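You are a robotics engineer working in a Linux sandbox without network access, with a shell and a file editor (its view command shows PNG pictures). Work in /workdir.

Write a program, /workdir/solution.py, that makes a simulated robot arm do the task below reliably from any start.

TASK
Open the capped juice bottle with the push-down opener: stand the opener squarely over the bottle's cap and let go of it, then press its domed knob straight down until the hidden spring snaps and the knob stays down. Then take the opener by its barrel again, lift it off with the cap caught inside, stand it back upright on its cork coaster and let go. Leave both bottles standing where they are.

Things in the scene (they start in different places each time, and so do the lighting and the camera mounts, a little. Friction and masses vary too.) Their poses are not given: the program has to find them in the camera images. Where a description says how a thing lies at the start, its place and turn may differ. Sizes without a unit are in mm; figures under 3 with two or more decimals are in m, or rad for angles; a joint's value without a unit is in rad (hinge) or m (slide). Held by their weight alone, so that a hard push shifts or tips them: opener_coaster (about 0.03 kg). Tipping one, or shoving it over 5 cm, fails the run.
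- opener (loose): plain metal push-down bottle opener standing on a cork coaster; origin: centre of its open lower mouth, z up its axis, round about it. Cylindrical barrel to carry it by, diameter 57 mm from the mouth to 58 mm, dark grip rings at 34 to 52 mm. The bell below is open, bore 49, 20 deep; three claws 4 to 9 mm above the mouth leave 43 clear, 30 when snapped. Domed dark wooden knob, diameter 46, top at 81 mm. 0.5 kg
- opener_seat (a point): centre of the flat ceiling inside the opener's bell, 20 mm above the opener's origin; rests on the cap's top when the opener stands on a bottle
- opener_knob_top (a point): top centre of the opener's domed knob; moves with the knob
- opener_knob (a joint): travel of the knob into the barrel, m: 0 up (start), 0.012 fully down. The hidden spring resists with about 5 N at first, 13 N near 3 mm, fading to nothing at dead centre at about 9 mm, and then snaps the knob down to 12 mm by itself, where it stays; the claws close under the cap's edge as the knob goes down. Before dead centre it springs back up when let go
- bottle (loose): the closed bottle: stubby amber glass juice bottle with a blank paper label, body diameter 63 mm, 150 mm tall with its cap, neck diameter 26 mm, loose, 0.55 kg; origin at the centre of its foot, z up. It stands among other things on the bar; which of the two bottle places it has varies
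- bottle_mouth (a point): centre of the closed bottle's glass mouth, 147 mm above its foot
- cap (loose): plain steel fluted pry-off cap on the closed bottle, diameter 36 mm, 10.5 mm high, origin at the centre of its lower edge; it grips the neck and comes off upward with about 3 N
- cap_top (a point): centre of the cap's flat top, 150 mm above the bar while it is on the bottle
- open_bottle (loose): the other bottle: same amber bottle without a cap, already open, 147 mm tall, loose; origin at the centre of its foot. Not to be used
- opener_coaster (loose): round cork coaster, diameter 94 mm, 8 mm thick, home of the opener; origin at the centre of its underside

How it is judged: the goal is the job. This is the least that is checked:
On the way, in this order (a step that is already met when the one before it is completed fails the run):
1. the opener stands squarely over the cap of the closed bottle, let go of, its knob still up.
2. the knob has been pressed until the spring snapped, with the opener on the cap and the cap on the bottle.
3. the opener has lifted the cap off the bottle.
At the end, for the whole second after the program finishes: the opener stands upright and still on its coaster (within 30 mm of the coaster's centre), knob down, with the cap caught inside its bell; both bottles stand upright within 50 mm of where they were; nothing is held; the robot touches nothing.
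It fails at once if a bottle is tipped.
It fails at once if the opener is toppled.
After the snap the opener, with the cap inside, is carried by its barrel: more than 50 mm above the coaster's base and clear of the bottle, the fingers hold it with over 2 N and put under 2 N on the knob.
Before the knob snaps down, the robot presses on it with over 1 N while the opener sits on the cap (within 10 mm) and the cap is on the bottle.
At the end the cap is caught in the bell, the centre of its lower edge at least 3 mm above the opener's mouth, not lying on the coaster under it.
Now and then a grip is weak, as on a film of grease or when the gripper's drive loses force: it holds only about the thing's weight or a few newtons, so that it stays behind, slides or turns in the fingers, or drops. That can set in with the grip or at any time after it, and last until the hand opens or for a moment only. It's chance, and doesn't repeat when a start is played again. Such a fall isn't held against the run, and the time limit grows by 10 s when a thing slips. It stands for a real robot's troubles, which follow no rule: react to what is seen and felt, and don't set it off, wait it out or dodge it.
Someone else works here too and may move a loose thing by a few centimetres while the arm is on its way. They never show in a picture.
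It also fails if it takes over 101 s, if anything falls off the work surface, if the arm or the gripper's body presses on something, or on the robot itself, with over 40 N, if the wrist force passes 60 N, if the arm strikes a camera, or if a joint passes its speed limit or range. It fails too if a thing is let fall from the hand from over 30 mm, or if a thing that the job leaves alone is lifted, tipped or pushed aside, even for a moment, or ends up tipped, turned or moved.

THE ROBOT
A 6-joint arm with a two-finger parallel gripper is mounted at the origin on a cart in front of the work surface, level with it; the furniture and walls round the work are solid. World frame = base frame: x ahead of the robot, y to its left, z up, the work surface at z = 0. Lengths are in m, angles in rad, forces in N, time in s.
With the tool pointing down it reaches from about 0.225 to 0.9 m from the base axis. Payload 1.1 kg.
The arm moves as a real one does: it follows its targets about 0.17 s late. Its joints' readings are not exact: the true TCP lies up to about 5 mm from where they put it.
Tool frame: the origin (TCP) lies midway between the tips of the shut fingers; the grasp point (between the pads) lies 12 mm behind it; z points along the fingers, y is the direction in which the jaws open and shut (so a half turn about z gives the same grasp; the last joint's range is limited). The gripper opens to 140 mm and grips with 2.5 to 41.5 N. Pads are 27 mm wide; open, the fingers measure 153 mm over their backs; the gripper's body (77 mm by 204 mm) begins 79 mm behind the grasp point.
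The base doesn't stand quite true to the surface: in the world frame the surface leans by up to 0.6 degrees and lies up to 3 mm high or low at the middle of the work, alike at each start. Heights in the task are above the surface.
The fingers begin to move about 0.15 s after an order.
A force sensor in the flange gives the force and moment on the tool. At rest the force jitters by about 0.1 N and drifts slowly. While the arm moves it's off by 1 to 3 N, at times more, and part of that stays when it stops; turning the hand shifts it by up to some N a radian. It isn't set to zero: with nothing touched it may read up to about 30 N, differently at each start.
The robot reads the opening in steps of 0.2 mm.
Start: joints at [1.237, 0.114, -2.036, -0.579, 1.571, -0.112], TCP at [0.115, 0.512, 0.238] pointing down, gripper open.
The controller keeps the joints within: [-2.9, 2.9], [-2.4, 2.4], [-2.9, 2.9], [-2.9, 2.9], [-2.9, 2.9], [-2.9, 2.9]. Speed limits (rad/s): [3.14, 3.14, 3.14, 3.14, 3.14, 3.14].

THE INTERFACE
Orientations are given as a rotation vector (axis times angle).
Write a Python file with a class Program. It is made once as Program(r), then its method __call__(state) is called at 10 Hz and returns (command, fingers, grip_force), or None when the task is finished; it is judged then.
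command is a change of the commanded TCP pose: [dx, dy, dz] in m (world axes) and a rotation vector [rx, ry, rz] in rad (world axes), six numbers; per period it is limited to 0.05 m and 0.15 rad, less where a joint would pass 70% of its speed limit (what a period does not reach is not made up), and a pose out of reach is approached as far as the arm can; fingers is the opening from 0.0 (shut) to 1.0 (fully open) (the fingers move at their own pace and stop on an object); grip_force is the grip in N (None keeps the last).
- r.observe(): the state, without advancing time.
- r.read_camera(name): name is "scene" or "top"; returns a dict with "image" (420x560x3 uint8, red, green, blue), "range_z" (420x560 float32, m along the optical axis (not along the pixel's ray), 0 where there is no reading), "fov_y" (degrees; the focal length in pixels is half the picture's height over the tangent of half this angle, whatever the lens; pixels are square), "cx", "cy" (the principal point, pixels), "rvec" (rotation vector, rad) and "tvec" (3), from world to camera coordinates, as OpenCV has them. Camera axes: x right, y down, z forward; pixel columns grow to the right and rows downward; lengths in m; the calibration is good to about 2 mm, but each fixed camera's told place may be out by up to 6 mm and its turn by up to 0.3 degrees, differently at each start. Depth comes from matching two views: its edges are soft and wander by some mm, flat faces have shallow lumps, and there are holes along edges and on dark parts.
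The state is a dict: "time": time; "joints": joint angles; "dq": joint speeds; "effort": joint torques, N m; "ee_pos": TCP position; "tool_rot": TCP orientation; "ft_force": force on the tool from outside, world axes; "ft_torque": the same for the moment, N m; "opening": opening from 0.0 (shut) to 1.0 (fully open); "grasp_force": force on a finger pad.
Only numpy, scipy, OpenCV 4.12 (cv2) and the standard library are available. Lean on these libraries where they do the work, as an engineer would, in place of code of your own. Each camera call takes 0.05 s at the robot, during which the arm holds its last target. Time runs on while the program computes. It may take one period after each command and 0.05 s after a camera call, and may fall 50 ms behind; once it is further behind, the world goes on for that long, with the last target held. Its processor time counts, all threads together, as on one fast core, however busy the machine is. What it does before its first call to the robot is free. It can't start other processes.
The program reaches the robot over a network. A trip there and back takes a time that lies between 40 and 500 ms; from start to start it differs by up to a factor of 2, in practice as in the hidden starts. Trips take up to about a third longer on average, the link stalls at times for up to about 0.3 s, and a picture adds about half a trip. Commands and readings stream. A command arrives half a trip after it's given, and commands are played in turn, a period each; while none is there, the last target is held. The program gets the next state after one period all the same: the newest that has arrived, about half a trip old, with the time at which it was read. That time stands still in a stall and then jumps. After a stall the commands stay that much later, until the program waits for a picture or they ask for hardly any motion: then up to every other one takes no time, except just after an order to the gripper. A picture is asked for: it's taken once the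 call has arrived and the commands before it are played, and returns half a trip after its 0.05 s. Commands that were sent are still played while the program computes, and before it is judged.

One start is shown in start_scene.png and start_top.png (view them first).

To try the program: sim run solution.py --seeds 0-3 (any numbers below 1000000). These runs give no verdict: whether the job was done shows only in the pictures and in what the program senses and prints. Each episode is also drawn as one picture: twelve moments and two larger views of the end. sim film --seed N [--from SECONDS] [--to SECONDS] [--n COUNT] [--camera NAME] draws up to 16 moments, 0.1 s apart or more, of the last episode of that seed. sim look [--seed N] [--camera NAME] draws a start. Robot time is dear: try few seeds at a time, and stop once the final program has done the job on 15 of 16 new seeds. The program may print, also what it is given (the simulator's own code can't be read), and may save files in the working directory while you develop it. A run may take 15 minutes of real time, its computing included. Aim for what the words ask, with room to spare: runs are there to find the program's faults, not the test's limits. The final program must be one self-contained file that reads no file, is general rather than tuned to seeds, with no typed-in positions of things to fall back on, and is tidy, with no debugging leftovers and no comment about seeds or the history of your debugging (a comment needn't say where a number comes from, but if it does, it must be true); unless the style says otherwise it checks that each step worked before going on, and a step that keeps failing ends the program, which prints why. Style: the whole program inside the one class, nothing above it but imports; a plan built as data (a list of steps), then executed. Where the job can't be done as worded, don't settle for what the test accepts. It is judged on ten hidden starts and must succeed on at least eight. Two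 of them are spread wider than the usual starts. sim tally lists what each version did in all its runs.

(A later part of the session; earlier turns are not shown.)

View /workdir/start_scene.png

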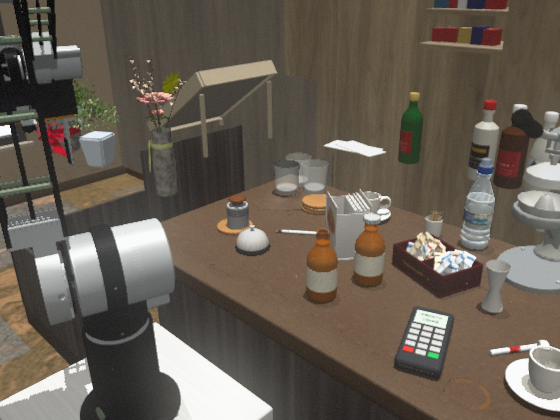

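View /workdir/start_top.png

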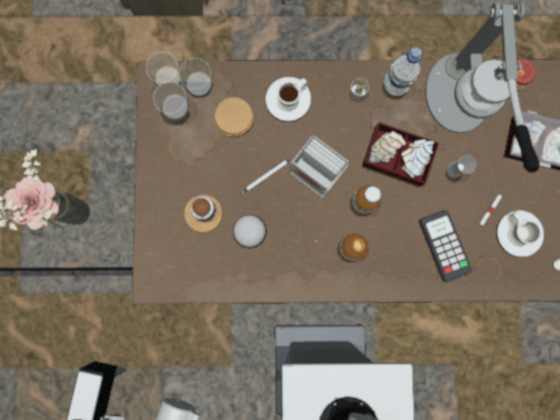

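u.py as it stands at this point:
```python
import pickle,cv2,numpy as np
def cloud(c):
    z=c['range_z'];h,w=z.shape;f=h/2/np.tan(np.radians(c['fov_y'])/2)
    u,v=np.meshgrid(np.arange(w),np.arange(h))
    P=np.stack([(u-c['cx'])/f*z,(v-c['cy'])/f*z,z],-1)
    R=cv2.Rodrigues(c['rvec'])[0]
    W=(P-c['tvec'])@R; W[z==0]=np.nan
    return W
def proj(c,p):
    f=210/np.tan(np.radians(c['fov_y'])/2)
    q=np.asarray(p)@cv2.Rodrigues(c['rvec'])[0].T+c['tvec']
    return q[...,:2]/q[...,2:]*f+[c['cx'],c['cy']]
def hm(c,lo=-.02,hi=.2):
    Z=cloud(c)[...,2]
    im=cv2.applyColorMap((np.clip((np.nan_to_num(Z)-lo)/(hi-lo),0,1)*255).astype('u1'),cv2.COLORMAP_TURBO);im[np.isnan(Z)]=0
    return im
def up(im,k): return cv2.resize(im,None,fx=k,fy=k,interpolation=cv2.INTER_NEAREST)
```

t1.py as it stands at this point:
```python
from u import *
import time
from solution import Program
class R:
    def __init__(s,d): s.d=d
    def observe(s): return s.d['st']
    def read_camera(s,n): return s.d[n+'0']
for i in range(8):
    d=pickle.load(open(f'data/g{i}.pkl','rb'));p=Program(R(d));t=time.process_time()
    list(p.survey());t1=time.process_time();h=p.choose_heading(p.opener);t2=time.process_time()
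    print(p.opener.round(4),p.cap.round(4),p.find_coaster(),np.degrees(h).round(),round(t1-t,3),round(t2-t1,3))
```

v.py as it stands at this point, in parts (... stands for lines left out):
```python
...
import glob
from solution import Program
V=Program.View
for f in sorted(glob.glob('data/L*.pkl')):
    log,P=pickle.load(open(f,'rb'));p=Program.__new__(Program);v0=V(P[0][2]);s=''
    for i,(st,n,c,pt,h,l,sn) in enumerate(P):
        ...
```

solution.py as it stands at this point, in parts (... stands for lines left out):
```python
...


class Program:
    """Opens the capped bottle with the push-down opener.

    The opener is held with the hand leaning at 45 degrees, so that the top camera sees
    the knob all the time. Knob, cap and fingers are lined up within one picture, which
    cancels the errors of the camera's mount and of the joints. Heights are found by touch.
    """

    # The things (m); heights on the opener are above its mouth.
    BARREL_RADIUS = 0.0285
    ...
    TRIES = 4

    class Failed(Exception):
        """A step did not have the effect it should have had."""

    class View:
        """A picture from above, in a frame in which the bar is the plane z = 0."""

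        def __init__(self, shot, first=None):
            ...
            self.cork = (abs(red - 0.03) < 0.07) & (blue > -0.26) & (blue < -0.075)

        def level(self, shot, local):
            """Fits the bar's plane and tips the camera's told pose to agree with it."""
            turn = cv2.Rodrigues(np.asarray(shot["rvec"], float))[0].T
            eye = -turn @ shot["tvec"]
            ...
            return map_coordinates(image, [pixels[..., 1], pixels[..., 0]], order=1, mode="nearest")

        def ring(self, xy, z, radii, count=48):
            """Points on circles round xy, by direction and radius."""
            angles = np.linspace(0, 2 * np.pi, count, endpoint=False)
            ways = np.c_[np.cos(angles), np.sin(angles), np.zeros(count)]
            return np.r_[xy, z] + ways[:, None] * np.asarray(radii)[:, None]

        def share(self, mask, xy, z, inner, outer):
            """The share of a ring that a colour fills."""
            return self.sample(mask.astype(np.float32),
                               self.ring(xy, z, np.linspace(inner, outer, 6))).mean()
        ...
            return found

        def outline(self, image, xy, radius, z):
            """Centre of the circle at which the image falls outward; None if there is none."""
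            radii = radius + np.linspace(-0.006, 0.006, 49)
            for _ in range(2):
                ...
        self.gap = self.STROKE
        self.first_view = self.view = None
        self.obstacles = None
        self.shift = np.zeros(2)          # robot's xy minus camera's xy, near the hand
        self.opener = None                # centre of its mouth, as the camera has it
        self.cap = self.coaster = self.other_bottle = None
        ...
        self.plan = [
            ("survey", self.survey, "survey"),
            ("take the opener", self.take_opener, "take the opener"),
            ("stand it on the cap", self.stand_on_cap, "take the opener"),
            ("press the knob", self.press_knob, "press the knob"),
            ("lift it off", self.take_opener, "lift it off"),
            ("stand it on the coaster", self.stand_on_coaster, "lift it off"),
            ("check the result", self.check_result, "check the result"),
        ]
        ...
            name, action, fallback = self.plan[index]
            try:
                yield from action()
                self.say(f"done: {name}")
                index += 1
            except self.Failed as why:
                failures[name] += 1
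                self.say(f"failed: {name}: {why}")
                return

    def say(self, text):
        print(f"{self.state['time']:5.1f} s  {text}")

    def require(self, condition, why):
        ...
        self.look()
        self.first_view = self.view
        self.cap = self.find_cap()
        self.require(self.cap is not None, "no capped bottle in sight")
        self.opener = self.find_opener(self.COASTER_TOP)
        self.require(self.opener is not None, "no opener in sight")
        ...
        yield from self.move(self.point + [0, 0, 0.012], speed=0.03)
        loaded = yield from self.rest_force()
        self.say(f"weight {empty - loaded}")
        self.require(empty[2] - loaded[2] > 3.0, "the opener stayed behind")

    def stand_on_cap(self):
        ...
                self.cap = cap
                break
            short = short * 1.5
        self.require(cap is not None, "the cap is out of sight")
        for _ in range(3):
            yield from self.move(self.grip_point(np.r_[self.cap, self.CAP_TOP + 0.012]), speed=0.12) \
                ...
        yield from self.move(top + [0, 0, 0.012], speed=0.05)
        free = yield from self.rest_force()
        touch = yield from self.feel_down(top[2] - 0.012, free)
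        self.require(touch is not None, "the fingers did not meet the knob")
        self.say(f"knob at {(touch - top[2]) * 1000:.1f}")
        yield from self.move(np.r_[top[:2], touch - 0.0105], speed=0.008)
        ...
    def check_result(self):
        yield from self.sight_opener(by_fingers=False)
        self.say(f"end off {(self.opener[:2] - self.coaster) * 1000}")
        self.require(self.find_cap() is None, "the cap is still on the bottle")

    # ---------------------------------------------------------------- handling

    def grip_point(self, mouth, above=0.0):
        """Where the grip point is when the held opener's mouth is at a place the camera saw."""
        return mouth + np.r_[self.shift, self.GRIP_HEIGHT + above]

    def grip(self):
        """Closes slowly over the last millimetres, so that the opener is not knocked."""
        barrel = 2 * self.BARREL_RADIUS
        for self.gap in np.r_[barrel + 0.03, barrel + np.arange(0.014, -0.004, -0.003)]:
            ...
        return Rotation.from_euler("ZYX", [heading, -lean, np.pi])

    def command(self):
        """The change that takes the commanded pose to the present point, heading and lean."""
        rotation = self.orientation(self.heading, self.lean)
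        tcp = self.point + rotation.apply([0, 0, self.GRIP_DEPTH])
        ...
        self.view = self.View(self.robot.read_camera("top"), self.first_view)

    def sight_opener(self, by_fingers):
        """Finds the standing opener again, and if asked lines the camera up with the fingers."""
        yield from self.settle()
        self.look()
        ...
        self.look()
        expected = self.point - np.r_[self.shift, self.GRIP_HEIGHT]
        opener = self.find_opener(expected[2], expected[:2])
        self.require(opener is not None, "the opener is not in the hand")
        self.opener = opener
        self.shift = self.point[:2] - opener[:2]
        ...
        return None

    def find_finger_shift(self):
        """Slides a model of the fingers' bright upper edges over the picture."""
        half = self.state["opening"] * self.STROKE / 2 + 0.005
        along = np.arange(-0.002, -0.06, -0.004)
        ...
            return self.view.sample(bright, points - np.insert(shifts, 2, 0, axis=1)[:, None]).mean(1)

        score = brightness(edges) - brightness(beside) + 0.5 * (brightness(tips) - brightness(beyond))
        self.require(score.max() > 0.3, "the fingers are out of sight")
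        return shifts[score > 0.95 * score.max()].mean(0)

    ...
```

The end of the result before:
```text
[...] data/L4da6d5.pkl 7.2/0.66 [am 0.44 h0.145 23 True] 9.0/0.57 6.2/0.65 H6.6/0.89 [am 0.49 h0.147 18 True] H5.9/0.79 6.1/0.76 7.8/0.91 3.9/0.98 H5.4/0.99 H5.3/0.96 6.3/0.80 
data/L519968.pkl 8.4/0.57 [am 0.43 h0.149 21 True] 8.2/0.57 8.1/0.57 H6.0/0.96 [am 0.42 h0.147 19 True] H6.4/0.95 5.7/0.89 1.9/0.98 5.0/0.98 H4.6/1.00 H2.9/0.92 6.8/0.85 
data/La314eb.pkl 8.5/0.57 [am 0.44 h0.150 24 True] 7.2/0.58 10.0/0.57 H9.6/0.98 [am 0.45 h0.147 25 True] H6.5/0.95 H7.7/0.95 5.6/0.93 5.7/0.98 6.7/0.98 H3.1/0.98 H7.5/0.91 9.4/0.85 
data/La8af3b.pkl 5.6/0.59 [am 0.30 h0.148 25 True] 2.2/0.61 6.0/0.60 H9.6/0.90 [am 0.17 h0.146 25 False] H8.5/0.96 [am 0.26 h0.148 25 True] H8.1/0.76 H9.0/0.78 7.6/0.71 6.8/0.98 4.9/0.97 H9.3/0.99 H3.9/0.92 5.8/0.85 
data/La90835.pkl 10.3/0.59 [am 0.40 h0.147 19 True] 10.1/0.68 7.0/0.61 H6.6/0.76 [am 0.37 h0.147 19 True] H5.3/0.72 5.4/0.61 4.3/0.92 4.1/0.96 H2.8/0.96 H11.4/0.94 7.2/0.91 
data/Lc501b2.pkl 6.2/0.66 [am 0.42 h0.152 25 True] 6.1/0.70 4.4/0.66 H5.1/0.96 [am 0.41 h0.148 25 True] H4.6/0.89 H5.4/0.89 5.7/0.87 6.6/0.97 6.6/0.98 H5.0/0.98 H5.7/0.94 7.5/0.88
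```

```bash
cd /workdir; cp solution.py v1.py; cat > solution.py <<'E'
import cv2
import numpy as np
from scipy.ndimage import gaussian_filter1d, map_coordinates
from scipy.optimize import least_squares
from scipy.spatial.transform import Rotation


class Program:
    """Opens the capped bottle with the push-down opener.

    The opener is held with the hand leaning at 45 degrees, so that the top camera sees the
    knob all the time. Fingers, knob and cap are lined up within one picture, which cancels
    the errors of the camera's mount and of the joints. Heights are found by touch.
    Steps are generators that yield one command per period and raise Failed when a check fails.
    """

    # The things (m). The opener's place is the centre of its mouth; its heights start there.
    BARREL_RADIUS = 0.0285
    KNOB_RADIUS, KNOB_RIM, KNOB_TOP, KNOB_TRAVEL = 0.023, 0.072, 0.081, 0.012
    CAP_RADIUS, CAP_TOP = 0.018, 0.150
    BOTTLE_RADIUS = 0.0315
    COASTER_RADIUS, COASTER_TOP = 0.047, 0.008
    ON_BOTTLE = CAP_TOP - 0.020

    # The robot (m).
    SHOULDER_HEIGHT, UPPER_ARM, FOREARM = 0.2455, 0.4367, 0.3802
    SIDE_OFFSET, WRIST_LINK, TOOL_LENGTH = 0.0587, 0.1538, 0.233
    STROKE, PAD_HALF_WIDTH = 0.140, 0.0135
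    SENSOR_LEVER = 0.126                  # level distance from force sensor to grip point, leaning

    # The handling. The hand is steered by its grip point, GRIP_DEPTH behind the finger tips.
    LEAN = np.pi / 4
    GRIP_DEPTH, GRIP_HEIGHT, GRIP_FORCE = 0.022, 0.042, 40.0
    WIDE = 0.105                          # finger gap that passes round the barrel
    CARRY = CAP_TOP + 0.035               # height of the opener's mouth on the way
    HEIGHT_TOLERANCE = 0.007

    PERIOD = 0.1
    TRIES = 4
    UP = np.array([0.0, 0.0, 1.0])

    class Failed(Exception):
        """A step did not have the effect it should have had."""

    class View:
        """A picture from above, in a frame in which the bar is the plane z = 0."""

        def __init__(self, shot, earlier=None):
            depth = shot["range_z"]
            rows, cols = np.indices(depth.shape, dtype=np.float32)
            self.focal = depth.shape[0] / 2 / np.tan(np.radians(shot["fov_y"]) / 2)
            self.centre = np.array([shot["cx"], shot["cy"]])
            rays = np.dstack([(cols - shot["cx"]) / self.focal,
                              (rows - shot["cy"]) / self.focal, np.ones_like(rows)])
            local = rays * np.where(depth > 0, depth, np.nan)[..., None]
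            if earlier is None:
                self.level(shot, local)
            else:
                self.turn, self.eye, self.bar_colour = earlier.turn, earlier.eye, earlier.bar_colour
            self.cloud = local @ self.turn.T + self.eye

            # Colours are judged against the bar's own, which takes out the lighting.
            self.colour = (shot["image"] + np.float32(1)) / self.bar_colour
            self.warmth = self.colour[..., 0] - self.colour[..., 2]
            red = np.log(self.colour[..., 0] / self.colour[..., 1])
            blue = np.log(self.colour[..., 2] / self.colour[..., 1])
            self.brown = (red > 0.11) & (blue < -0.07)
            self.wood = self.brown & (red < 0.38) & (blue > -0.33)
            self.steel = (red < -0.08) & (blue > 0.08)
            self.cork = (red < 0.11) & (self.warmth > 0.14)
            self.bar = (abs(red) < 0.07) & (abs(self.warmth) < 0.1)

        def level(self, shot, local):
            """Fits the bar's plane and tips the camera's told pose to agree with it."""
            turn = cv2.Rodrigues(np.asarray(shot["rvec"], float))[0].T
            eye = -turn @ shot["tvec"]
            points = local[::3, ::3].reshape(-1, 3) @ turn.T + eye
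            flat = (abs(points[:, 2]) < 0.02) & (np.hypot(*points[:, :2].T) > 0.3)
            points = points[flat]
            middle = points[:, :2].mean(0)
            terms = np.c_[points[:, :2] - middle, np.ones(len(points))]
            plane = least_squares(lambda p: terms @ p - points[:, 2], np.zeros(3),
                                  loss="cauchy", f_scale=0.004).x
            tip = Rotation.from_rotvec([-plane[1], plane[0], 0]).as_matrix()
            self.turn = tip @ turn
            self.eye = tip @ (eye - np.r_[middle, plane[2]]) + np.r_[middle, 0]
            colours = shot["image"][::3, ::3].reshape(-1, 3)[flat]
            self.bar_colour = np.median(colours, 0).astype(np.float32)

        def scale(self, z):
            """Pixels per metre at the height z."""
            return self.focal / (self.eye[2] - z)

        def place(self, pixel, z):
            """The xy at which the ray through a pixel meets the height z."""
            ray = self.turn @ np.r_[(pixel - self.centre) / self.focal, 1]
            return self.eye[:2] + ray[:2] * (z - self.eye[2]) / ray[2]

        def sample(self, image, points):
            """The image's values where the points appear in it."""
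            local = (points - self.eye) @ self.turn
            pixels = local[..., :2] / local[..., 2:] * self.focal + self.centre
            return map_coordinates(image, [pixels[..., 1], pixels[..., 0]], order=1, mode="nearest")

        def ring(self, xy, z, radii):
            """Points on circles round xy, by direction and radius."""
            angles = np.linspace(0, 2 * np.pi, 48, endpoint=False)
            ways = np.c_[np.cos(angles), np.sin(angles), np.zeros_like(angles)]
            return np.r_[xy, z] + ways[:, None] * radii[:, None]

        def share(self, mask, xy, z, inner, outer):
            """The share of a ring that a colour fills."""
            points = self.ring(xy, z, np.linspace(inner, outer, 6))
            return self.sample(mask.astype(np.float32), points).mean()

        def height(self, xy, z):
            """The measured height of the patch that would lie round xy at the height z."""
            heights = self.sample(self.cloud[..., 2], self.ring(xy, z, np.linspace(0, 0.012, 5)))
            heights = heights[np.isfinite(heights)]
            return np.median(heights) if len(heights) else np.nan

        def discs(self, mask, radius, lowest, highest, least):
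            """Centre pixels of discs of a colour and size between two heights, clearest first."""
            size = radius * self.scale((lowest + highest) / 2)
            reach = int(1.5 * size) + 1
            distance = np.hypot(*np.mgrid[-reach:reach + 1, -reach:reach + 1]) / size
            inside, outside = distance < 0.9, (distance > 1.1) & (distance < 1.45)
            kernel = inside / inside.sum() - outside / outside.sum()
            score = cv2.filter2D(mask.astype(np.float32), -1, kernel)
            between = (self.cloud[..., 2] > lowest) & (self.cloud[..., 2] < highest)
            score *= cv2.dilate(between.astype(np.uint8), np.ones((5, 5), np.uint8))
            while score.max() > least:
                peak = cv2.minMaxLoc(score)[3]
                yield np.array(peak, float)
                cv2.circle(score, peak, int(1.5 * size), 0, -1)

        def outline(self, image, xy, radius, z):
            """Centre of the circle at which the image falls outward; None if there is none."""
            radii = radius + np.linspace(-0.006, 0.006, 49)
            for _ in range(2):
                points = self.ring(xy, z, radii)
                fall = -gaussian_filter1d(self.sample(image, points), 4, order=1, mode="nearest")
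                sharp = fall.max(1) > 0.3 * np.percentile(fall.max(1), 75)
                edge = points[np.arange(len(points)), fall.argmax(1), :2][sharp]

                def misses_mm(circle):
                    distances = np.linalg.norm(edge - circle[:2], axis=1)
                    return 1000 * (np.r_[distances, radius] - circle[2])

                fit = least_squares(misses_mm, np.r_[xy, radius], loss="cauchy", f_scale=0.7)
                xy = fit.x[:2]
            return xy if np.sum(abs(fit.fun) < 1.5) > 0.45 * len(points) else None

    def __init__(self, r):
        self.robot = r
        self.state = r.observe()

        # The commanded pose, both as the robot has it and as grip point, heading and lean.
        self.tcp = np.array(self.state["ee_pos"], float)
        self.rotation = Rotation.from_rotvec(self.state["tool_rot"])
        self.point = self.measured_point()
        self.heading, self.lean = self.rotation.as_euler("ZYX")[0], 0.0
        self.gap = self.STROKE
        self.home = (self.point, self.heading, self.lean)

        # What is known of the things. Places are as the camera has them.
        self.view = self.obstacles = self.free_room = None
        self.opener = self.bottle = self.coaster = None
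        self.snapped = False
        self.shift = np.zeros(2)          # robot's xy minus camera's xy, near the hand
        self.hang = self.GRIP_HEIGHT      # how far the held opener's mouth is below the grip point
        self.empty_moment = 0.0
        self.watching_grip = False

        # Name, action, and the step to go on from after a failure.
        self.plan = [
            ("find the things", self.survey, "find the things"),
            ("take the opener", self.take_opener, "take the opener"),
            ("stand it on the cap", self.stand_on_cap, "take the opener"),
            ("press the knob", self.press_knob, "press the knob"),
            ("take it again", self.take_opener, "take it again"),
            ("stand it on the coaster", self.stand_on_coaster, "take it again"),
            ("check the bottles", self.check_bottles, "check the bottles"),
        ]
        self.commands = self.execute()

    def __call__(self, state):
        self.state = state
        return next(self.commands, None)

    def execute(self):
        names = [name for name, _, _ in self.plan]
        failures = dict.fromkeys(names, 0)
        index = 0
        while index < len(self.plan):
            name, action, fallback = self.plan[index]
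            try:
                yield from action()
                self.say(f"done: {name}")
                index += 1
                continue
            except self.Failed as why:
                self.say(f"failed: {name}: {why}")
            failures[name] += 1
            try:
                yield from self.recover()
                self.require(failures[name] < self.TRIES, f"'{name}' keeps failing")
            except self.Failed as why:
                self.say(f"giving up: {why}")
                return
            index = names.index(fallback)

    def say(self, text):
        print(f"{self.state['time']:5.1f} s  {text}")

    def require(self, condition, why):
        if not condition:
            raise self.Failed(why)

    # ------------------------------------------------------------------ steps

    def survey(self):
        """Takes stock with the arm out of the picture."""
        yield from self.move(*self.home)
        yield from self.look()
        cap = self.find_cap()
        if cap is not None:
            self.bottle = cap
        self.require(self.bottle is not None, "no capped bottle in sight")
        opener = self.find_opener()
        self.require(opener is not None, "no upright opener in sight")
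        self.update_coaster(opener[:2] if self.coaster is None else self.coaster)
        self.opener = self.standing_place(opener)
        self.require(self.opener is not None, "the opener does not stand on a known surface")
        self.map_obstacles()

    def take_opener(self):
        on_bottle = self.opener[2] == self.ON_BOTTLE
        heading = self.heading_at_bottle() if on_bottle else self.clear_heading(self.opener)
        self.gap = self.WIDE
        hover = self.hover_point(self.opener, heading)
        if np.linalg.norm(hover[:2] - self.point[:2]) > 0.05:
            over = np.r_[hover[:2], max(hover[2], self.CARRY + self.GRIP_HEIGHT)]
            yield from self.move(over, heading, self.LEAN, speed=0.4)
        yield from self.move(hover, heading, self.LEAN)

        # At the bottle the held knob has already lined camera and hand up; elsewhere the fingers do.
        yield from self.sight_standing(by_fingers=not on_bottle)
        yield from self.move(self.hover_point(self.opener, heading), speed=0.1)
        yield from self.move(self.grip_point(self.opener), speed=0.12)
        yield from self.sight_standing(by_fingers=not on_bottle)
        self.require(np.linalg.norm(self.grip_point(self.opener) - self.point) < 0.015,
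                     "the opener was moved")
        yield from self.move(self.grip_point(self.opener), speed=0.03)
        yield from self.grip()
        yield from self.lift_clear()

    def stand_on_cap(self):
        for _ in range(2):
            yield from self.rise()
            yield from self.sight_cap()
            yield from self.line_up_over_cap()
            if (yield from self.set_down(np.r_[self.bottle, self.ON_BOTTLE], 0.030)):
                break
        else:
            raise self.Failed("the opener does not go down over the cap")
        yield from self.let_go()
        yield from self.sight_on_cap()

    def press_knob(self):
        if self.view_is_stale():
            yield from self.move(self.hover_point(self.opener, self.heading_at_bottle()),
                                 self.heading_at_bottle(), self.LEAN)
            yield from self.sight_on_cap()
        top = np.r_[self.opener[:2] + self.shift, self.ON_BOTTLE + self.KNOB_TOP + self.GRIP_DEPTH]
        self.gap = 0.0
        yield from self.move(top + 0.025 * self.UP, lean=0.0)
        yield from self.move(top + 0.010 * self.UP, speed=0.05)
        free = yield from self.rest_force()
        touch = yield from self.feel_down(top[2] - 0.008, lambda: self.push() - free > 4.0)
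        self.require(touch is not None, "the fingers did not meet the knob")
        for depth in (0.0095, 0.011):
            yield from self.push_straight(top[:2], touch, depth)
            # A knob that has sprung back pushes hardest a few millimetres down.
            yield from self.move(np.r_[top[:2], touch - 0.004], speed=0.02, bump=np.inf)
            self.snapped = (yield from self.rest_force()) - free < 5.0
            if self.snapped:
                break
        yield from self.move(top + 0.025 * self.UP, speed=0.1, bump=np.inf)
        self.require(self.snapped, "the knob springs back")

    def stand_on_coaster(self):
        yield from self.rise()
        yield from self.put_on_coaster()
        yield from self.let_go()
        yield from self.sight_standing()
        self.update_coaster(self.coaster)
        self.require(np.linalg.norm(self.opener[:2] - self.coaster) < 0.018,
                     "the opener is not in the middle of its coaster")

    def check_bottles(self):
        yield from self.move(*self.home)
        yield from self.look()
        self.require(self.find_cap() is None, "the cap is still on the bottle")
        self.require(self.count_open_bottles() >= 2, "a bottle is not standing")

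    def recover(self):
        """Gets the hand empty and clear, and finds the opener wherever it now stands."""
        self.watching_grip = False
        self.point = self.measured_point()
        if self.gap < self.WIDE and self.opening() > 0.02:
            try:
                yield from self.bring_back()
            except self.Failed as why:
                self.say(f"could not bring the opener back: {why}")
        if self.opener is not None and self.lean > 0:
            yield from self.let_go()
            yield from self.look()
            opener = self.standing_place(self.find_opener())
            if opener is not None and opener[2] > 0:
                self.opener = opener
                return
        yield from self.move(np.r_[self.point[:2], max(self.point[2], self.home[0][2])], bump=np.inf)
        yield from self.survey()

    # ------------------------------------------------------------------ handling

    def grip_point(self, mouth):
        """Where the grip point is when the held opener's mouth is at a place the camera saw."""
        return mouth + np.r_[self.shift, self.hang]

    def hover_point(self, mouth, heading):
        """Above the opener and a little back, so that the hand does not hide the knob."""
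        return self.grip_point(mouth) + [-0.025 * np.cos(heading), -0.025 * np.sin(heading), 0.085]

    def grip(self):
        """Closes slowly over the last millimetres, so that the opener is not knocked."""
        barrel = 2 * self.BARREL_RADIUS
        self.empty_moment = self.moment()
        for self.gap in barrel + np.r_[0.03, np.arange(0.014, -0.004, -0.003), -0.025]:
            yield self.command()
        for _ in range(15):
            yield self.command()
            if self.state["grasp_force"] > 0.8 * self.GRIP_FORCE:
                break
        self.check_grip()

    def check_grip(self):
        self.require(abs(self.opening() - 2 * self.BARREL_RADIUS) < 0.004,
                     "the barrel is not between the fingers")
        self.require(self.state["grasp_force"] > 0.3 * self.GRIP_FORCE, "the grip is weak")

    def lift_clear(self):
        """Lifts a little, then dips: only an opener that hangs free weighs the same all along."""
        start = self.point
        yield from self.move(start + 0.011 * self.UP, speed=0.03)
        yield from self.wait(2)
        yield from self.move(start + 0.008 * self.UP, speed=0.03)
        yield from self.settle()
        try:
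            self.require(self.load() > 2.8, "the opener stayed behind")
            self.check_grip()
        except self.Failed:
            yield from self.feel_down(start[2] + 0.001, lambda: self.load() < 1.5)
            self.gap = self.WIDE
            raise
        self.watching_grip = True

    def rise(self):
        """Goes up to carrying height and sees that the opener has come along."""
        yield from self.move(np.r_[self.point[:2], self.CARRY + self.hang])
        if np.linalg.norm(self.opener[:2] - self.bottle) < 0.05:
            self.require((yield from self.sight_held()), "the opener has slid in the fingers")

    def sight_cap(self):
        """Carries the opener to where knob and cap show in the same picture."""
        heading = self.heading_at_bottle()
        sides = heading + np.pi + np.radians([0, -25, 25, -50, 50])
        for distance in (0.085, 0.12):
            spots = self.bottle + distance * np.c_[np.cos(sides), np.sin(sides)]
            yield from self.carry(spots[np.argmax(self.room(spots))], heading)
            self.require((yield from self.sight_held()), "the opener has slid in the fingers")
            cap = self.find_cap()
            if cap is not None:
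                self.bottle = cap
                return
        raise self.Failed("the cap is out of sight")

    def line_up_over_cap(self):
        yield from self.move(self.grip_point(np.r_[self.bottle, self.CARRY]), speed=0.15)
        for _ in range(3):
            yield from self.move(self.grip_point(np.r_[self.bottle, self.CAP_TOP + 0.012]), speed=0.06)
            yield from self.sight_held()
            if np.linalg.norm(self.opener[:2] - self.bottle) < 0.0012:
                return
        raise self.Failed("the opener cannot be lined up with the cap")

    def put_on_coaster(self):
        self.update_coaster(self.coaster)
        yield from self.carry(self.coaster, self.clear_heading(np.r_[self.coaster, self.COASTER_TOP]))
        self.watching_grip = False
        yield from self.move(self.grip_point(np.r_[self.coaster, self.COASTER_TOP + 0.035]))
        yield from self.sight_held()
        self.update_coaster(self.coaster)
        place = np.r_[self.coaster, self.COASTER_TOP]
        if np.linalg.norm(place[:2] - self.opener[:2]) > 0.004:
            yield from self.move(self.grip_point(place + 0.02 * self.UP), speed=0.08)
        yield from self.set_down(place, 0.012)

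    def set_down(self, place, start):
        """Lowers the opener until its weight is taken; tells if that was at the right height."""
        goal = self.grip_point(place)
        self.watching_grip = False
        yield from self.move(goal + start * self.UP, speed=0.06)
        yield from self.settle()
        touch = yield from self.feel_down(goal[2] - 0.012, lambda: self.load() < 1.5)
        if touch is None:
            return False
        yield from self.move(np.r_[goal[:2], touch], speed=0.03, bump=np.inf)
        return abs(touch - goal[2]) < self.HEIGHT_TOLERANCE

    def let_go(self):
        self.gap, self.hang = self.WIDE, self.GRIP_HEIGHT
        for _ in range(15):
            yield self.command()
            if self.opening() > self.WIDE - 0.025:
                break
        mouth = self.point - self.grip_point(np.zeros(3))
        yield from self.move(self.hover_point(mouth, self.heading), speed=0.15, bump=np.inf)

    def bring_back(self):
        """Takes an opener that hangs badly in the fingers to its coaster; one that stands is left."""
        for _ in range(3):
            yield from self.sight_held()
            if self.load() < 1.5 and self.standing_place(self.opener) is not None:
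                return
            over_coaster = np.linalg.norm(self.opener[:2] - self.coaster) < 0.015
            if over_coaster or self.opener[2] > self.CARRY - 0.015:
                yield from self.put_on_coaster()
                return
            yield from self.move(np.r_[self.point[:2], self.CARRY + self.hang], bump=np.inf)

    # ------------------------------------------------------------------ feeling

    def opening(self):
        return self.state["opening"] * self.STROKE

    def push(self):
        return self.state["ft_force"][2]

    def moment(self):
        return Rotation.from_rotvec(self.state["tool_rot"]).inv().apply(self.state["ft_torque"])[1]

    def load(self):
        """The weight in the leaning hand (N), from the moment, which is steadier than the force."""
        return (self.empty_moment - self.moment()) / self.SENSOR_LEVER

    def rest_force(self):
        yield from self.settle()
        readings = []
        for _ in range(3):
            yield self.command()
            readings.append(self.push())
        return np.median(readings)

    def feel_down(self, lowest, touching):
        """Creeps down; gives the grip point's height at the touch, or None if there is none.

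        The command is kept within 4 mm of the last reading, however late the readings come.
        """
        for _ in range(100):
            height = self.measured_point()[2]
            if touching():
                return height
            if height < lowest:
                break
            self.point = np.r_[self.point[:2], max(self.point[2] - 0.001, height - 0.004)]
            yield self.command()
        return None

    def push_straight(self, xy, start, depth):
        """Pushes until the fingers are at a depth, steering against the arm's sideways give."""
        for _ in range(50):
            measured = self.measured_point()
            if measured[2] < start - depth:
                return
            step = 0.0008 if self.point[2] > start - depth - 0.001 else 0.0002
            self.point = self.point + np.r_[0.15 * (xy - measured[:2]), -step]
            yield self.command()

    # ------------------------------------------------------------------ moving

    def orientation(self, heading, lean):
        return Rotation.from_euler("ZYX", [heading, -lean, np.pi])

    def command(self):
        """The change that takes the commanded pose to the present point, heading and lean."""
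        if self.watching_grip:
            self.check_grip()
        rotation = self.orientation(self.heading, self.lean)
        tcp = self.point + rotation.apply([0, 0, self.GRIP_DEPTH])
        change = np.r_[tcp - self.tcp, (rotation * self.rotation.inv()).as_rotvec()]
        self.tcp, self.rotation = tcp, rotation
        return change, self.gap / self.STROKE, self.GRIP_FORCE

    def measured_point(self):
        rotation = Rotation.from_rotvec(self.state["tool_rot"])
        return self.state["ee_pos"] - rotation.apply([0, 0, self.GRIP_DEPTH])

    def wait(self, periods):
        for _ in range(periods):
            yield self.command()

    def settle(self):
        """Waits until the arm is seen to have come to rest at its target."""
        for _ in range(15):
            yield self.command()
            arrived = np.linalg.norm(self.state["ee_pos"] - self.tcp) < 0.001
            if arrived and max(abs(self.state["dq"])) < 0.015:
                return

    def move(self, point, heading=None, lean=None, speed=0.25, bow=(0, 0), bump=18.0):
        """A smooth move, straight or bowed sideways; fails if the force changes by over bump (N)."""
        start = np.r_[self.point, self.heading, self.lean]
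        way = np.r_[point, self.heading if heading is None else heading,
                    self.lean if lean is None else lean] - start
        length = np.hypot(np.linalg.norm(way[:3]), 2.3 * np.linalg.norm(bow))
        acceleration = 0.6 if self.gap < self.WIDE else 1.5
        seconds = max(np.pi / 2 * length / speed, np.pi * np.sqrt(length / 2 / acceleration),
                      np.pi / 2 * np.linalg.norm(way[3:]))
        force = self.state["ft_force"]
        for phase in np.linspace(0, np.pi, int(np.ceil(seconds / self.PERIOD)) + 1)[1:]:
            self.require(np.linalg.norm(self.state["ft_force"] - force) < bump, "the hand hit something")
            part = (1 - np.cos(phase)) / 2
            pose = start + way * part + np.r_[bow, 0, 0, 0] * 4 * part * (1 - part)
            self.point, self.heading, self.lean = pose[:3], pose[3], pose[4]
            yield self.command()

    def carry(self, xy, heading):
        """Carries the opener on the arc that keeps it best over bare bar, off the glassware."""
        start = self.point[:2] - self.shift
        way = xy - start
        if np.linalg.norm(way) < 0.015:
            return
        part = np.linspace(0, 1, 40)[:, None]
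        bows = np.linspace(-0.25, 0.25, 21)[:, None] * [-way[1], way[0]]
        bow = max(bows, key=lambda bow: self.room(start + way * part + bow * 4 * part * (1 - part)).mean()
                  - 0.02 * np.linalg.norm(bow))
        yield from self.move(self.grip_point(np.r_[xy, self.CARRY]), heading, bow=bow)

    def room(self, places):
        """How far the bar is bare round each place, up to the 50 mm that the opener needs."""
        return np.minimum(self.view.sample(self.free_room, np.insert(places, 2, 0, axis=1)), 0.05)

    def heading_at_bottle(self):
        """Across the line from the base: the arm is then far from its joints' limits."""
        return np.arctan2(self.bottle[1], self.bottle[0]) - np.radians(80)

    def clear_heading(self, mouth):
        """The heading for a low grasp that keeps hand and wrist clear of the other things."""
        near = np.linalg.norm(self.obstacles[:, :2] - mouth[:2], axis=1) < 0.4
        obstacles = self.obstacles[near] + np.r_[self.shift, 0]
        options = []
        for turn in np.radians(np.arange(-110, 31, 10)):
            heading = np.arctan2(mouth[1], mouth[0]) + turn
            balls = self.hand_balls(self.grip_point(mouth), heading)
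            if balls is None:
                break
            apart = balls[:, None, :3] - obstacles
            apart[..., 2] = np.maximum(apart[..., 2], 0)
            clearance = np.min(np.linalg.norm(apart, axis=2) - balls[:, 3:], initial=0.05)
            if clearance > 0.003:
                options.append((clearance - 0.006 * abs(turn + np.radians(65)), heading))
        self.require(options, "there is no room for the hand")
        return max(options)[1]

    def hand_balls(self, point, heading):
        """Balls (centre, radius) round the leaning hand and wrist; None near a joint's limit."""
        rotation = self.orientation(heading, self.LEAN)
        axis = rotation.apply([0, 0, 1])
        tcp = point + self.GRIP_DEPTH * axis
        wrist = tcp - self.TOOL_LENGTH * axis
        base = np.arctan2(wrist[1], wrist[0]) - np.arcsin(self.SIDE_OFFSET / np.hypot(*wrist[:2]))
        out, side = Rotation.from_euler("z", base).apply(np.eye(3)[:2])
        link = np.cross(axis, side)
        link /= np.linalg.norm(link)
        motor = wrist - self.WRIST_LINK * link
        reach, rise = motor @ out, motor[2] - self.SHOULDER_HEIGHT
        upper, fore = self.UPPER_ARM, self.FOREARM
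        elbow = np.arccos(np.clip((reach**2 + rise**2 - upper**2 - fore**2) / (2 * upper * fore), -1, 1))
        forearm = np.arctan2(reach, rise) + np.arctan2(upper * np.sin(elbow), fore + upper * np.cos(elbow))
        if elbow > 2.7 or abs(np.arctan2(link @ out, link[2]) - forearm) > 2.7:
            return None
        finger = self.WIDE / 2 + 0.004
        fingers = [(x, y, z, 0.006) for x in (-0.01, 0.01) for y in (-finger, finger)
                   for z in np.arange(-0.004, -0.09, -0.02)]
        body = [(0, y, z, 0.03) for y in np.linspace(-0.08, 0.08, 6) for z in (-0.11, -0.16)]
        housing = [(-0.04, 0, -0.105, 0.02)]
        hand = np.array(fingers + body + housing)
        arm = np.vstack([np.linspace(wrist, motor, 4), motor - 0.06 * side])
        return np.vstack([np.c_[tcp + rotation.apply(hand[:, :3]), hand[:, 3]],
                          np.insert(arm, 3, 0.045, axis=1)])

    # ------------------------------------------------------------------ seeing

    def look(self):
        yield from self.settle()
        self.view = self.View(self.robot.read_camera("top"), self.view)
        self.view_point = self.point

    def view_is_stale(self):
        return self.lean == 0

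    def sight_standing(self, by_fingers=False):
        """Finds the standing opener again, and if asked lines the camera up with the fingers."""
        yield from self.look()
        opener = self.find_opener(self.opener[2])
        self.require(opener is not None, "the opener is out of sight")
        self.opener = np.r_[opener[:2], self.opener[2]]
        if by_fingers:
            self.shift = self.find_finger_shift()

    def sight_on_cap(self):
        self.opener = np.r_[self.bottle, self.ON_BOTTLE]
        yield from self.sight_standing()
        self.require(np.linalg.norm(self.opener[:2] - self.bottle) < 0.005,
                     "the opener does not stand squarely on the cap")

    def sight_held(self):
        """Finds the opener in the hand and lines the camera up with it; tells if it has not slid."""
        yield from self.look()
        expected = self.point - self.grip_point(np.zeros(3))
        opener = self.find_opener(expected[2])
        self.require(opener is not None and np.linalg.norm(opener[:2] - expected[:2]) < 0.025,
                     "the opener is not in the hand")
        self.opener = opener
        self.shift, self.hang = self.point[:2] - opener[:2], self.point[2] - opener[2]
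        return opener[2] == expected[2]

    def standing_place(self, opener):
        """The opener's place with the height of what it stands on; None if it stands on nothing."""
        if opener is None:
            return None
        if np.linalg.norm(opener[:2] - self.bottle) < 0.015:
            z = self.ON_BOTTLE
        else:
            z = self.COASTER_TOP * (np.linalg.norm(opener[:2] - self.coaster) < self.COASTER_RADIUS)
        return np.r_[opener[:2], z] if abs(opener[2] - z) < 0.015 else None

    def find_opener(self, expected=None):
        """The upright opener's place, from its knob: a wooden disc in a steel ring.

        The height is the expected one unless the depth picture clearly puts it elsewhere.
        """
        view = self.view
        rim = self.KNOB_RIM - self.snapped * self.KNOB_TRAVEL
        dome = rim + 0.007
        lowest, highest = (0, self.ON_BOTTLE) if expected is None else (expected - 0.04, expected + 0.02)
        for pixel in view.discs(view.wood, self.KNOB_RADIUS, lowest + dome - 0.015, highest + dome + 0.015, 0.4):
            z = view.height(view.place(pixel, lowest + dome), lowest + dome) - dome
            if expected is not None and not abs(z - expected) > self.HEIGHT_TOLERANCE:
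                z = expected
            if np.isnan(z):
                continue
            xy = view.place(pixel, z + rim)
            if view.share(view.steel, xy, z + rim, self.KNOB_RADIUS, self.BARREL_RADIUS) > 0.35:
                xy = view.outline(view.warmth, xy, self.KNOB_RADIUS, z + rim)
                if xy is not None:
                    return np.r_[xy, z]
        return None

    def find_cap(self):
        """Centre of the steel disc at the cap's height amid amber glass."""
        view, z = self.view, self.CAP_TOP - 0.002
        for pixel in view.discs(view.steel, self.CAP_RADIUS, z - 0.02, z + 0.02, 0.5):
            xy = view.place(pixel, z)
            if view.share(view.brown, xy, z, self.CAP_RADIUS + 0.003, self.BOTTLE_RADIUS) > 0.2:
                xy = view.outline(view.colour[..., 2], xy, self.CAP_RADIUS, z)
                if xy is not None:
                    return xy
        return None

    def count_open_bottles(self):
        return len(list(self.view.discs(self.view.brown, self.BOTTLE_RADIUS, 0.11, 0.16, 0.6)))

    def update_coaster(self, near):
        """Looks for the cork disc, parts of which may be hidden, round a place; else keeps that."""
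        view = self.view
        evidence = view.cork.astype(np.float32) - view.bar
        steps = np.mgrid[-0.06:0.061:0.002, -0.06:0.061:0.002].reshape(2, -1).T
        places = np.insert(near + steps, 2, 0, axis=1)[:, None, None]
        inside, outside = (
            view.sample(evidence, places + view.ring((0, 0), self.COASTER_TOP, self.COASTER_RADIUS + margins)[::2])
            for margins in (np.array([-0.003, -0.01]), np.array([0.004])))
        score = inside.mean((1, 2)) - 0.5 * outside.mean((1, 2))
        best = score.argmax()
        self.coaster = near + steps[best] if inside[best].mean() > 0.25 else near

    def find_finger_shift(self):
        """Slides a model of the fingers' bright upper edges over the picture."""
        half = self.opening() / 2 + 0.005
        edges = [(y, z) for y in (-half, half) for z in np.arange(-0.002, -0.06, -0.004)]
        beside = [(y + step, z) for y, z in edges for step in (-0.008, 0.008)]
        tips = [(y, z) for y in (-half, half) for z in (-0.002, -0.005, -0.008)]
        beyond = [(y, -z) for y, z in tips]
        shifts = np.mgrid[-0.022:0.0221:0.001, -0.022:0.0221:0.001].reshape(2, -1).T
        bright = np.clip(self.view.colour[..., 2], 1.0, 2.2)

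        def brightness(model):
            points = self.tcp + self.rotation.apply(np.insert(model, 0, self.PAD_HALF_WIDTH, axis=1))
            return self.view.sample(bright, points - np.insert(shifts, 2, 0, axis=1)[:, None]).mean(1)

        score = brightness(edges) - brightness(beside) + 0.5 * (brightness(tips) - brightness(beyond))
        self.require(score.max() > 0.3, "the fingers are out of sight")
        return shifts[score > 0.95 * score.max()].mean(0)

    def map_obstacles(self):
        """Notes where the bar is bare, and what stands on or by it besides opener and arm."""
        cloud = self.view.cloud
        opener = np.linalg.norm(cloud[..., :2] - self.opener[:2], axis=2) < 0.042
        bare = cv2.medianBlur(((abs(cloud[..., 2]) < 0.014) | opener).astype(np.uint8), 5)
        self.free_room = cv2.distanceTransform(bare, cv2.DIST_L2, 5) / self.view.scale(0)
        points = cloud[::2, ::2][((cloud[..., 2] > 0.018) & ~opener)[::2, ::2]]
        hand = self.tcp[:2]
        arm = np.clip(points[:, :2] @ hand / (hand @ hand), 0, 1)[:, None] * hand
        self.obstacles = points[np.linalg.norm(points[:, :2] - arm, axis=1) > 0.2]
E
cat > t1.py <<'E'
from u import *
import time,glob
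from solution import Program
class R:
    def __init__(s,d): s.d=d
    def observe(s): return s.d['st']
    def read_camera(s,n): return s.d[n+'0']
out=[]
for f in sorted(glob.glob('data/L*.pkl')):
    log,P=pickle.load(open(f,'rb'))
    p=Program(R({'st':log[0][0],'top0':P[0][2]}));t=time.process_time()
    list(p.survey());t1=time.process_time();h=p.clear_heading(p.opener);t2=time.process_time()
    print(f,p.opener.round(4),p.bottle.round(4),p.coaster.round(3),np.degrees(h).round(),round(t1-t,3),round(t2-t1,3))
    c0=p.coaster;s=''
    im=P[0][2]['image'][...,::-1].copy()
    p.point=p.grip_point(np.r_[p.opener[:2],p.CARRY]);hd=p.heading_at_bottle();sides=hd+np.pi+np.radians([0,-25,25,-50,50])
    spots=p.bottle+.085*np.c_[np.cos(sides),np.sin(sides)]
    for c in p.carry(spots[np.argmax(p.room(spots))],hd): cv2.circle(im,tuple(proj(P[0][2],np.r_[p.point[:2],0]).astype(int)),1,(0,255,0),-1)
    p.point=p.grip_point(np.r_[p.bottle,p.CARRY])
    for c in p.carry(p.coaster,hd): cv2.circle(im,tuple(proj(P[0][2],np.r_[p.point[:2],0]).astype(int)),1,(255,0,0),-1)
    out.append(up(im[110:310,120:420],2))
    for st,n,c,pt,hh,l,sn in P:
        p.view=Program.View(c,p.view);p.snapped=sn
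        p.update_coaster(c0+[.03,-.02]);held=st['grasp_force']>10
        o=p.find_opener(pt[2]-.042 if held else None)
        s+=f"{((p.coaster-c0)*1000).round().astype(int)}{'' if o is not None else 'NOOP'}{'c' if p.find_cap() is not None else ''}{p.count_open_bottles()} "
    print('   ',s)
cv2.imwrite('pics/z.png',np.vstack([np.hstack(out[i:i+3]) for i in(0,3,6)]))
E
python3 t1.py
```

View /workdir/pics/z.png

```text
data/L28881a.pkl [0.3629 0.3149 0.008 ] [ 0.4749 -0.0359] [0.361 0.319] -19.0 0.075 0.013
    [0 0]c1 [0 0]c1 [2 0]c1 [ 0 -2]c0 [ 0 -2]0 [ 0 -2]0 [ 0 -2]0 [ 0 -2]0 [ 0 -2]0 [-2 -2]2 [2 0]2 
data/L2c6b42.pkl [0.4679 0.4394 0.008 ] [0.4994 0.126 ] [0.464 0.441] -17.0 0.064 0.023
    [0 0]c1 [2 0]c1 [2 0]c1 [0 0]c1 [0 0]1 [0 0]1 [0 0]1 [0 0]1 [0 0]1 [0 0]2 [2 0]2 
data/L40b163.pkl [0.43   0.4043 0.008 ] [0.4411 0.1227] [0.428 0.404] -17.0 0.058 0.022
    [0 0]c1 [0 0]c1 [0 0]c1 [ 0 -2]c1 [ 0 -2]1 [ 0 -2]1 [ 0 -2]1 [ 0 -2]1 [ 0 -2]1 [ 0 -4]2 [0 0]2 
data/L4da6d5.pkl [0.4789 0.4679 0.008 ] [ 0.4295 -0.0204] [0.481 0.466] 34.0 0.061 0.021
    [0 0]c1 [ 0 -2]c1 [2 2]c1 [0 0]c0 [0 0]0 [0 0]0 [0 0]0 [0 0]0 [0 0]0 [2 0]2 [2 0]2 
data/L519968.pkl [0.5896 0.3921 0.008 ] [0.4872 0.0043] [0.594 0.388] 14.0 0.061 0.028
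    [0 0]c1 [-2  0]c1 [0 2]c1 [-2  0]c1 [0 0]1 [-2  0]1 [-2  0]1 [-2  0]1 [-2  0]1 [ 2 -2]2 [0 0]2 
data/La314eb.pkl [0.4892 0.4689 0.008 ] [0.4738 0.0901] [0.493 0.469] 54.0 0.063 0.023
    [0 0]c1 [0 0]c1 [0 4]c1 [0 0]c1 [0 0]1 [0 0]1 [0 0]1 [0 0]1 [0 0]1 [0 0]1 [0 0]2 [2 2]2 
data/La8af3b.pkl [0.6426 0.3041 0.008 ] [ 0.5628 -0.0422] [0.637 0.308] -85.0 0.061 0.028
    [0 0]c1 [ 30 -20]c1 [4 0]c1 [0 0]c0 [0 2]c0 [0 0]0 [0 0]0 [0 0]0 [0 0]0 [0 0]0 [0 0]0 [2 0]2 [2 0]2 
data/La90835.pkl [0.5141 0.4264 0.008 ] [ 0.4589 -0.0878] [0.512 0.424] -20.0 0.063 0.024
    [0 0]c1 [ 0 -2]c1 [2 2]c1 [0 0]c0 [0 0]1 [0 0]1 [0 0]1 [0 0]1 [0 0]1 [0 0]2 [0 2]2 
data/Lc501b2.pkl [0.529  0.4138 0.008 ] [0.4791 0.0077] [0.523 0.408] -22.0 0.057 0.026
    [0 0]c1 [0 0]c1 [4 4]c1 [0 0]c0 [0 0]0 [0 0]0 [0 0]0 [0 0]0 [0 0]0 [0 0]0 [2 0]2 [2 2]2
```

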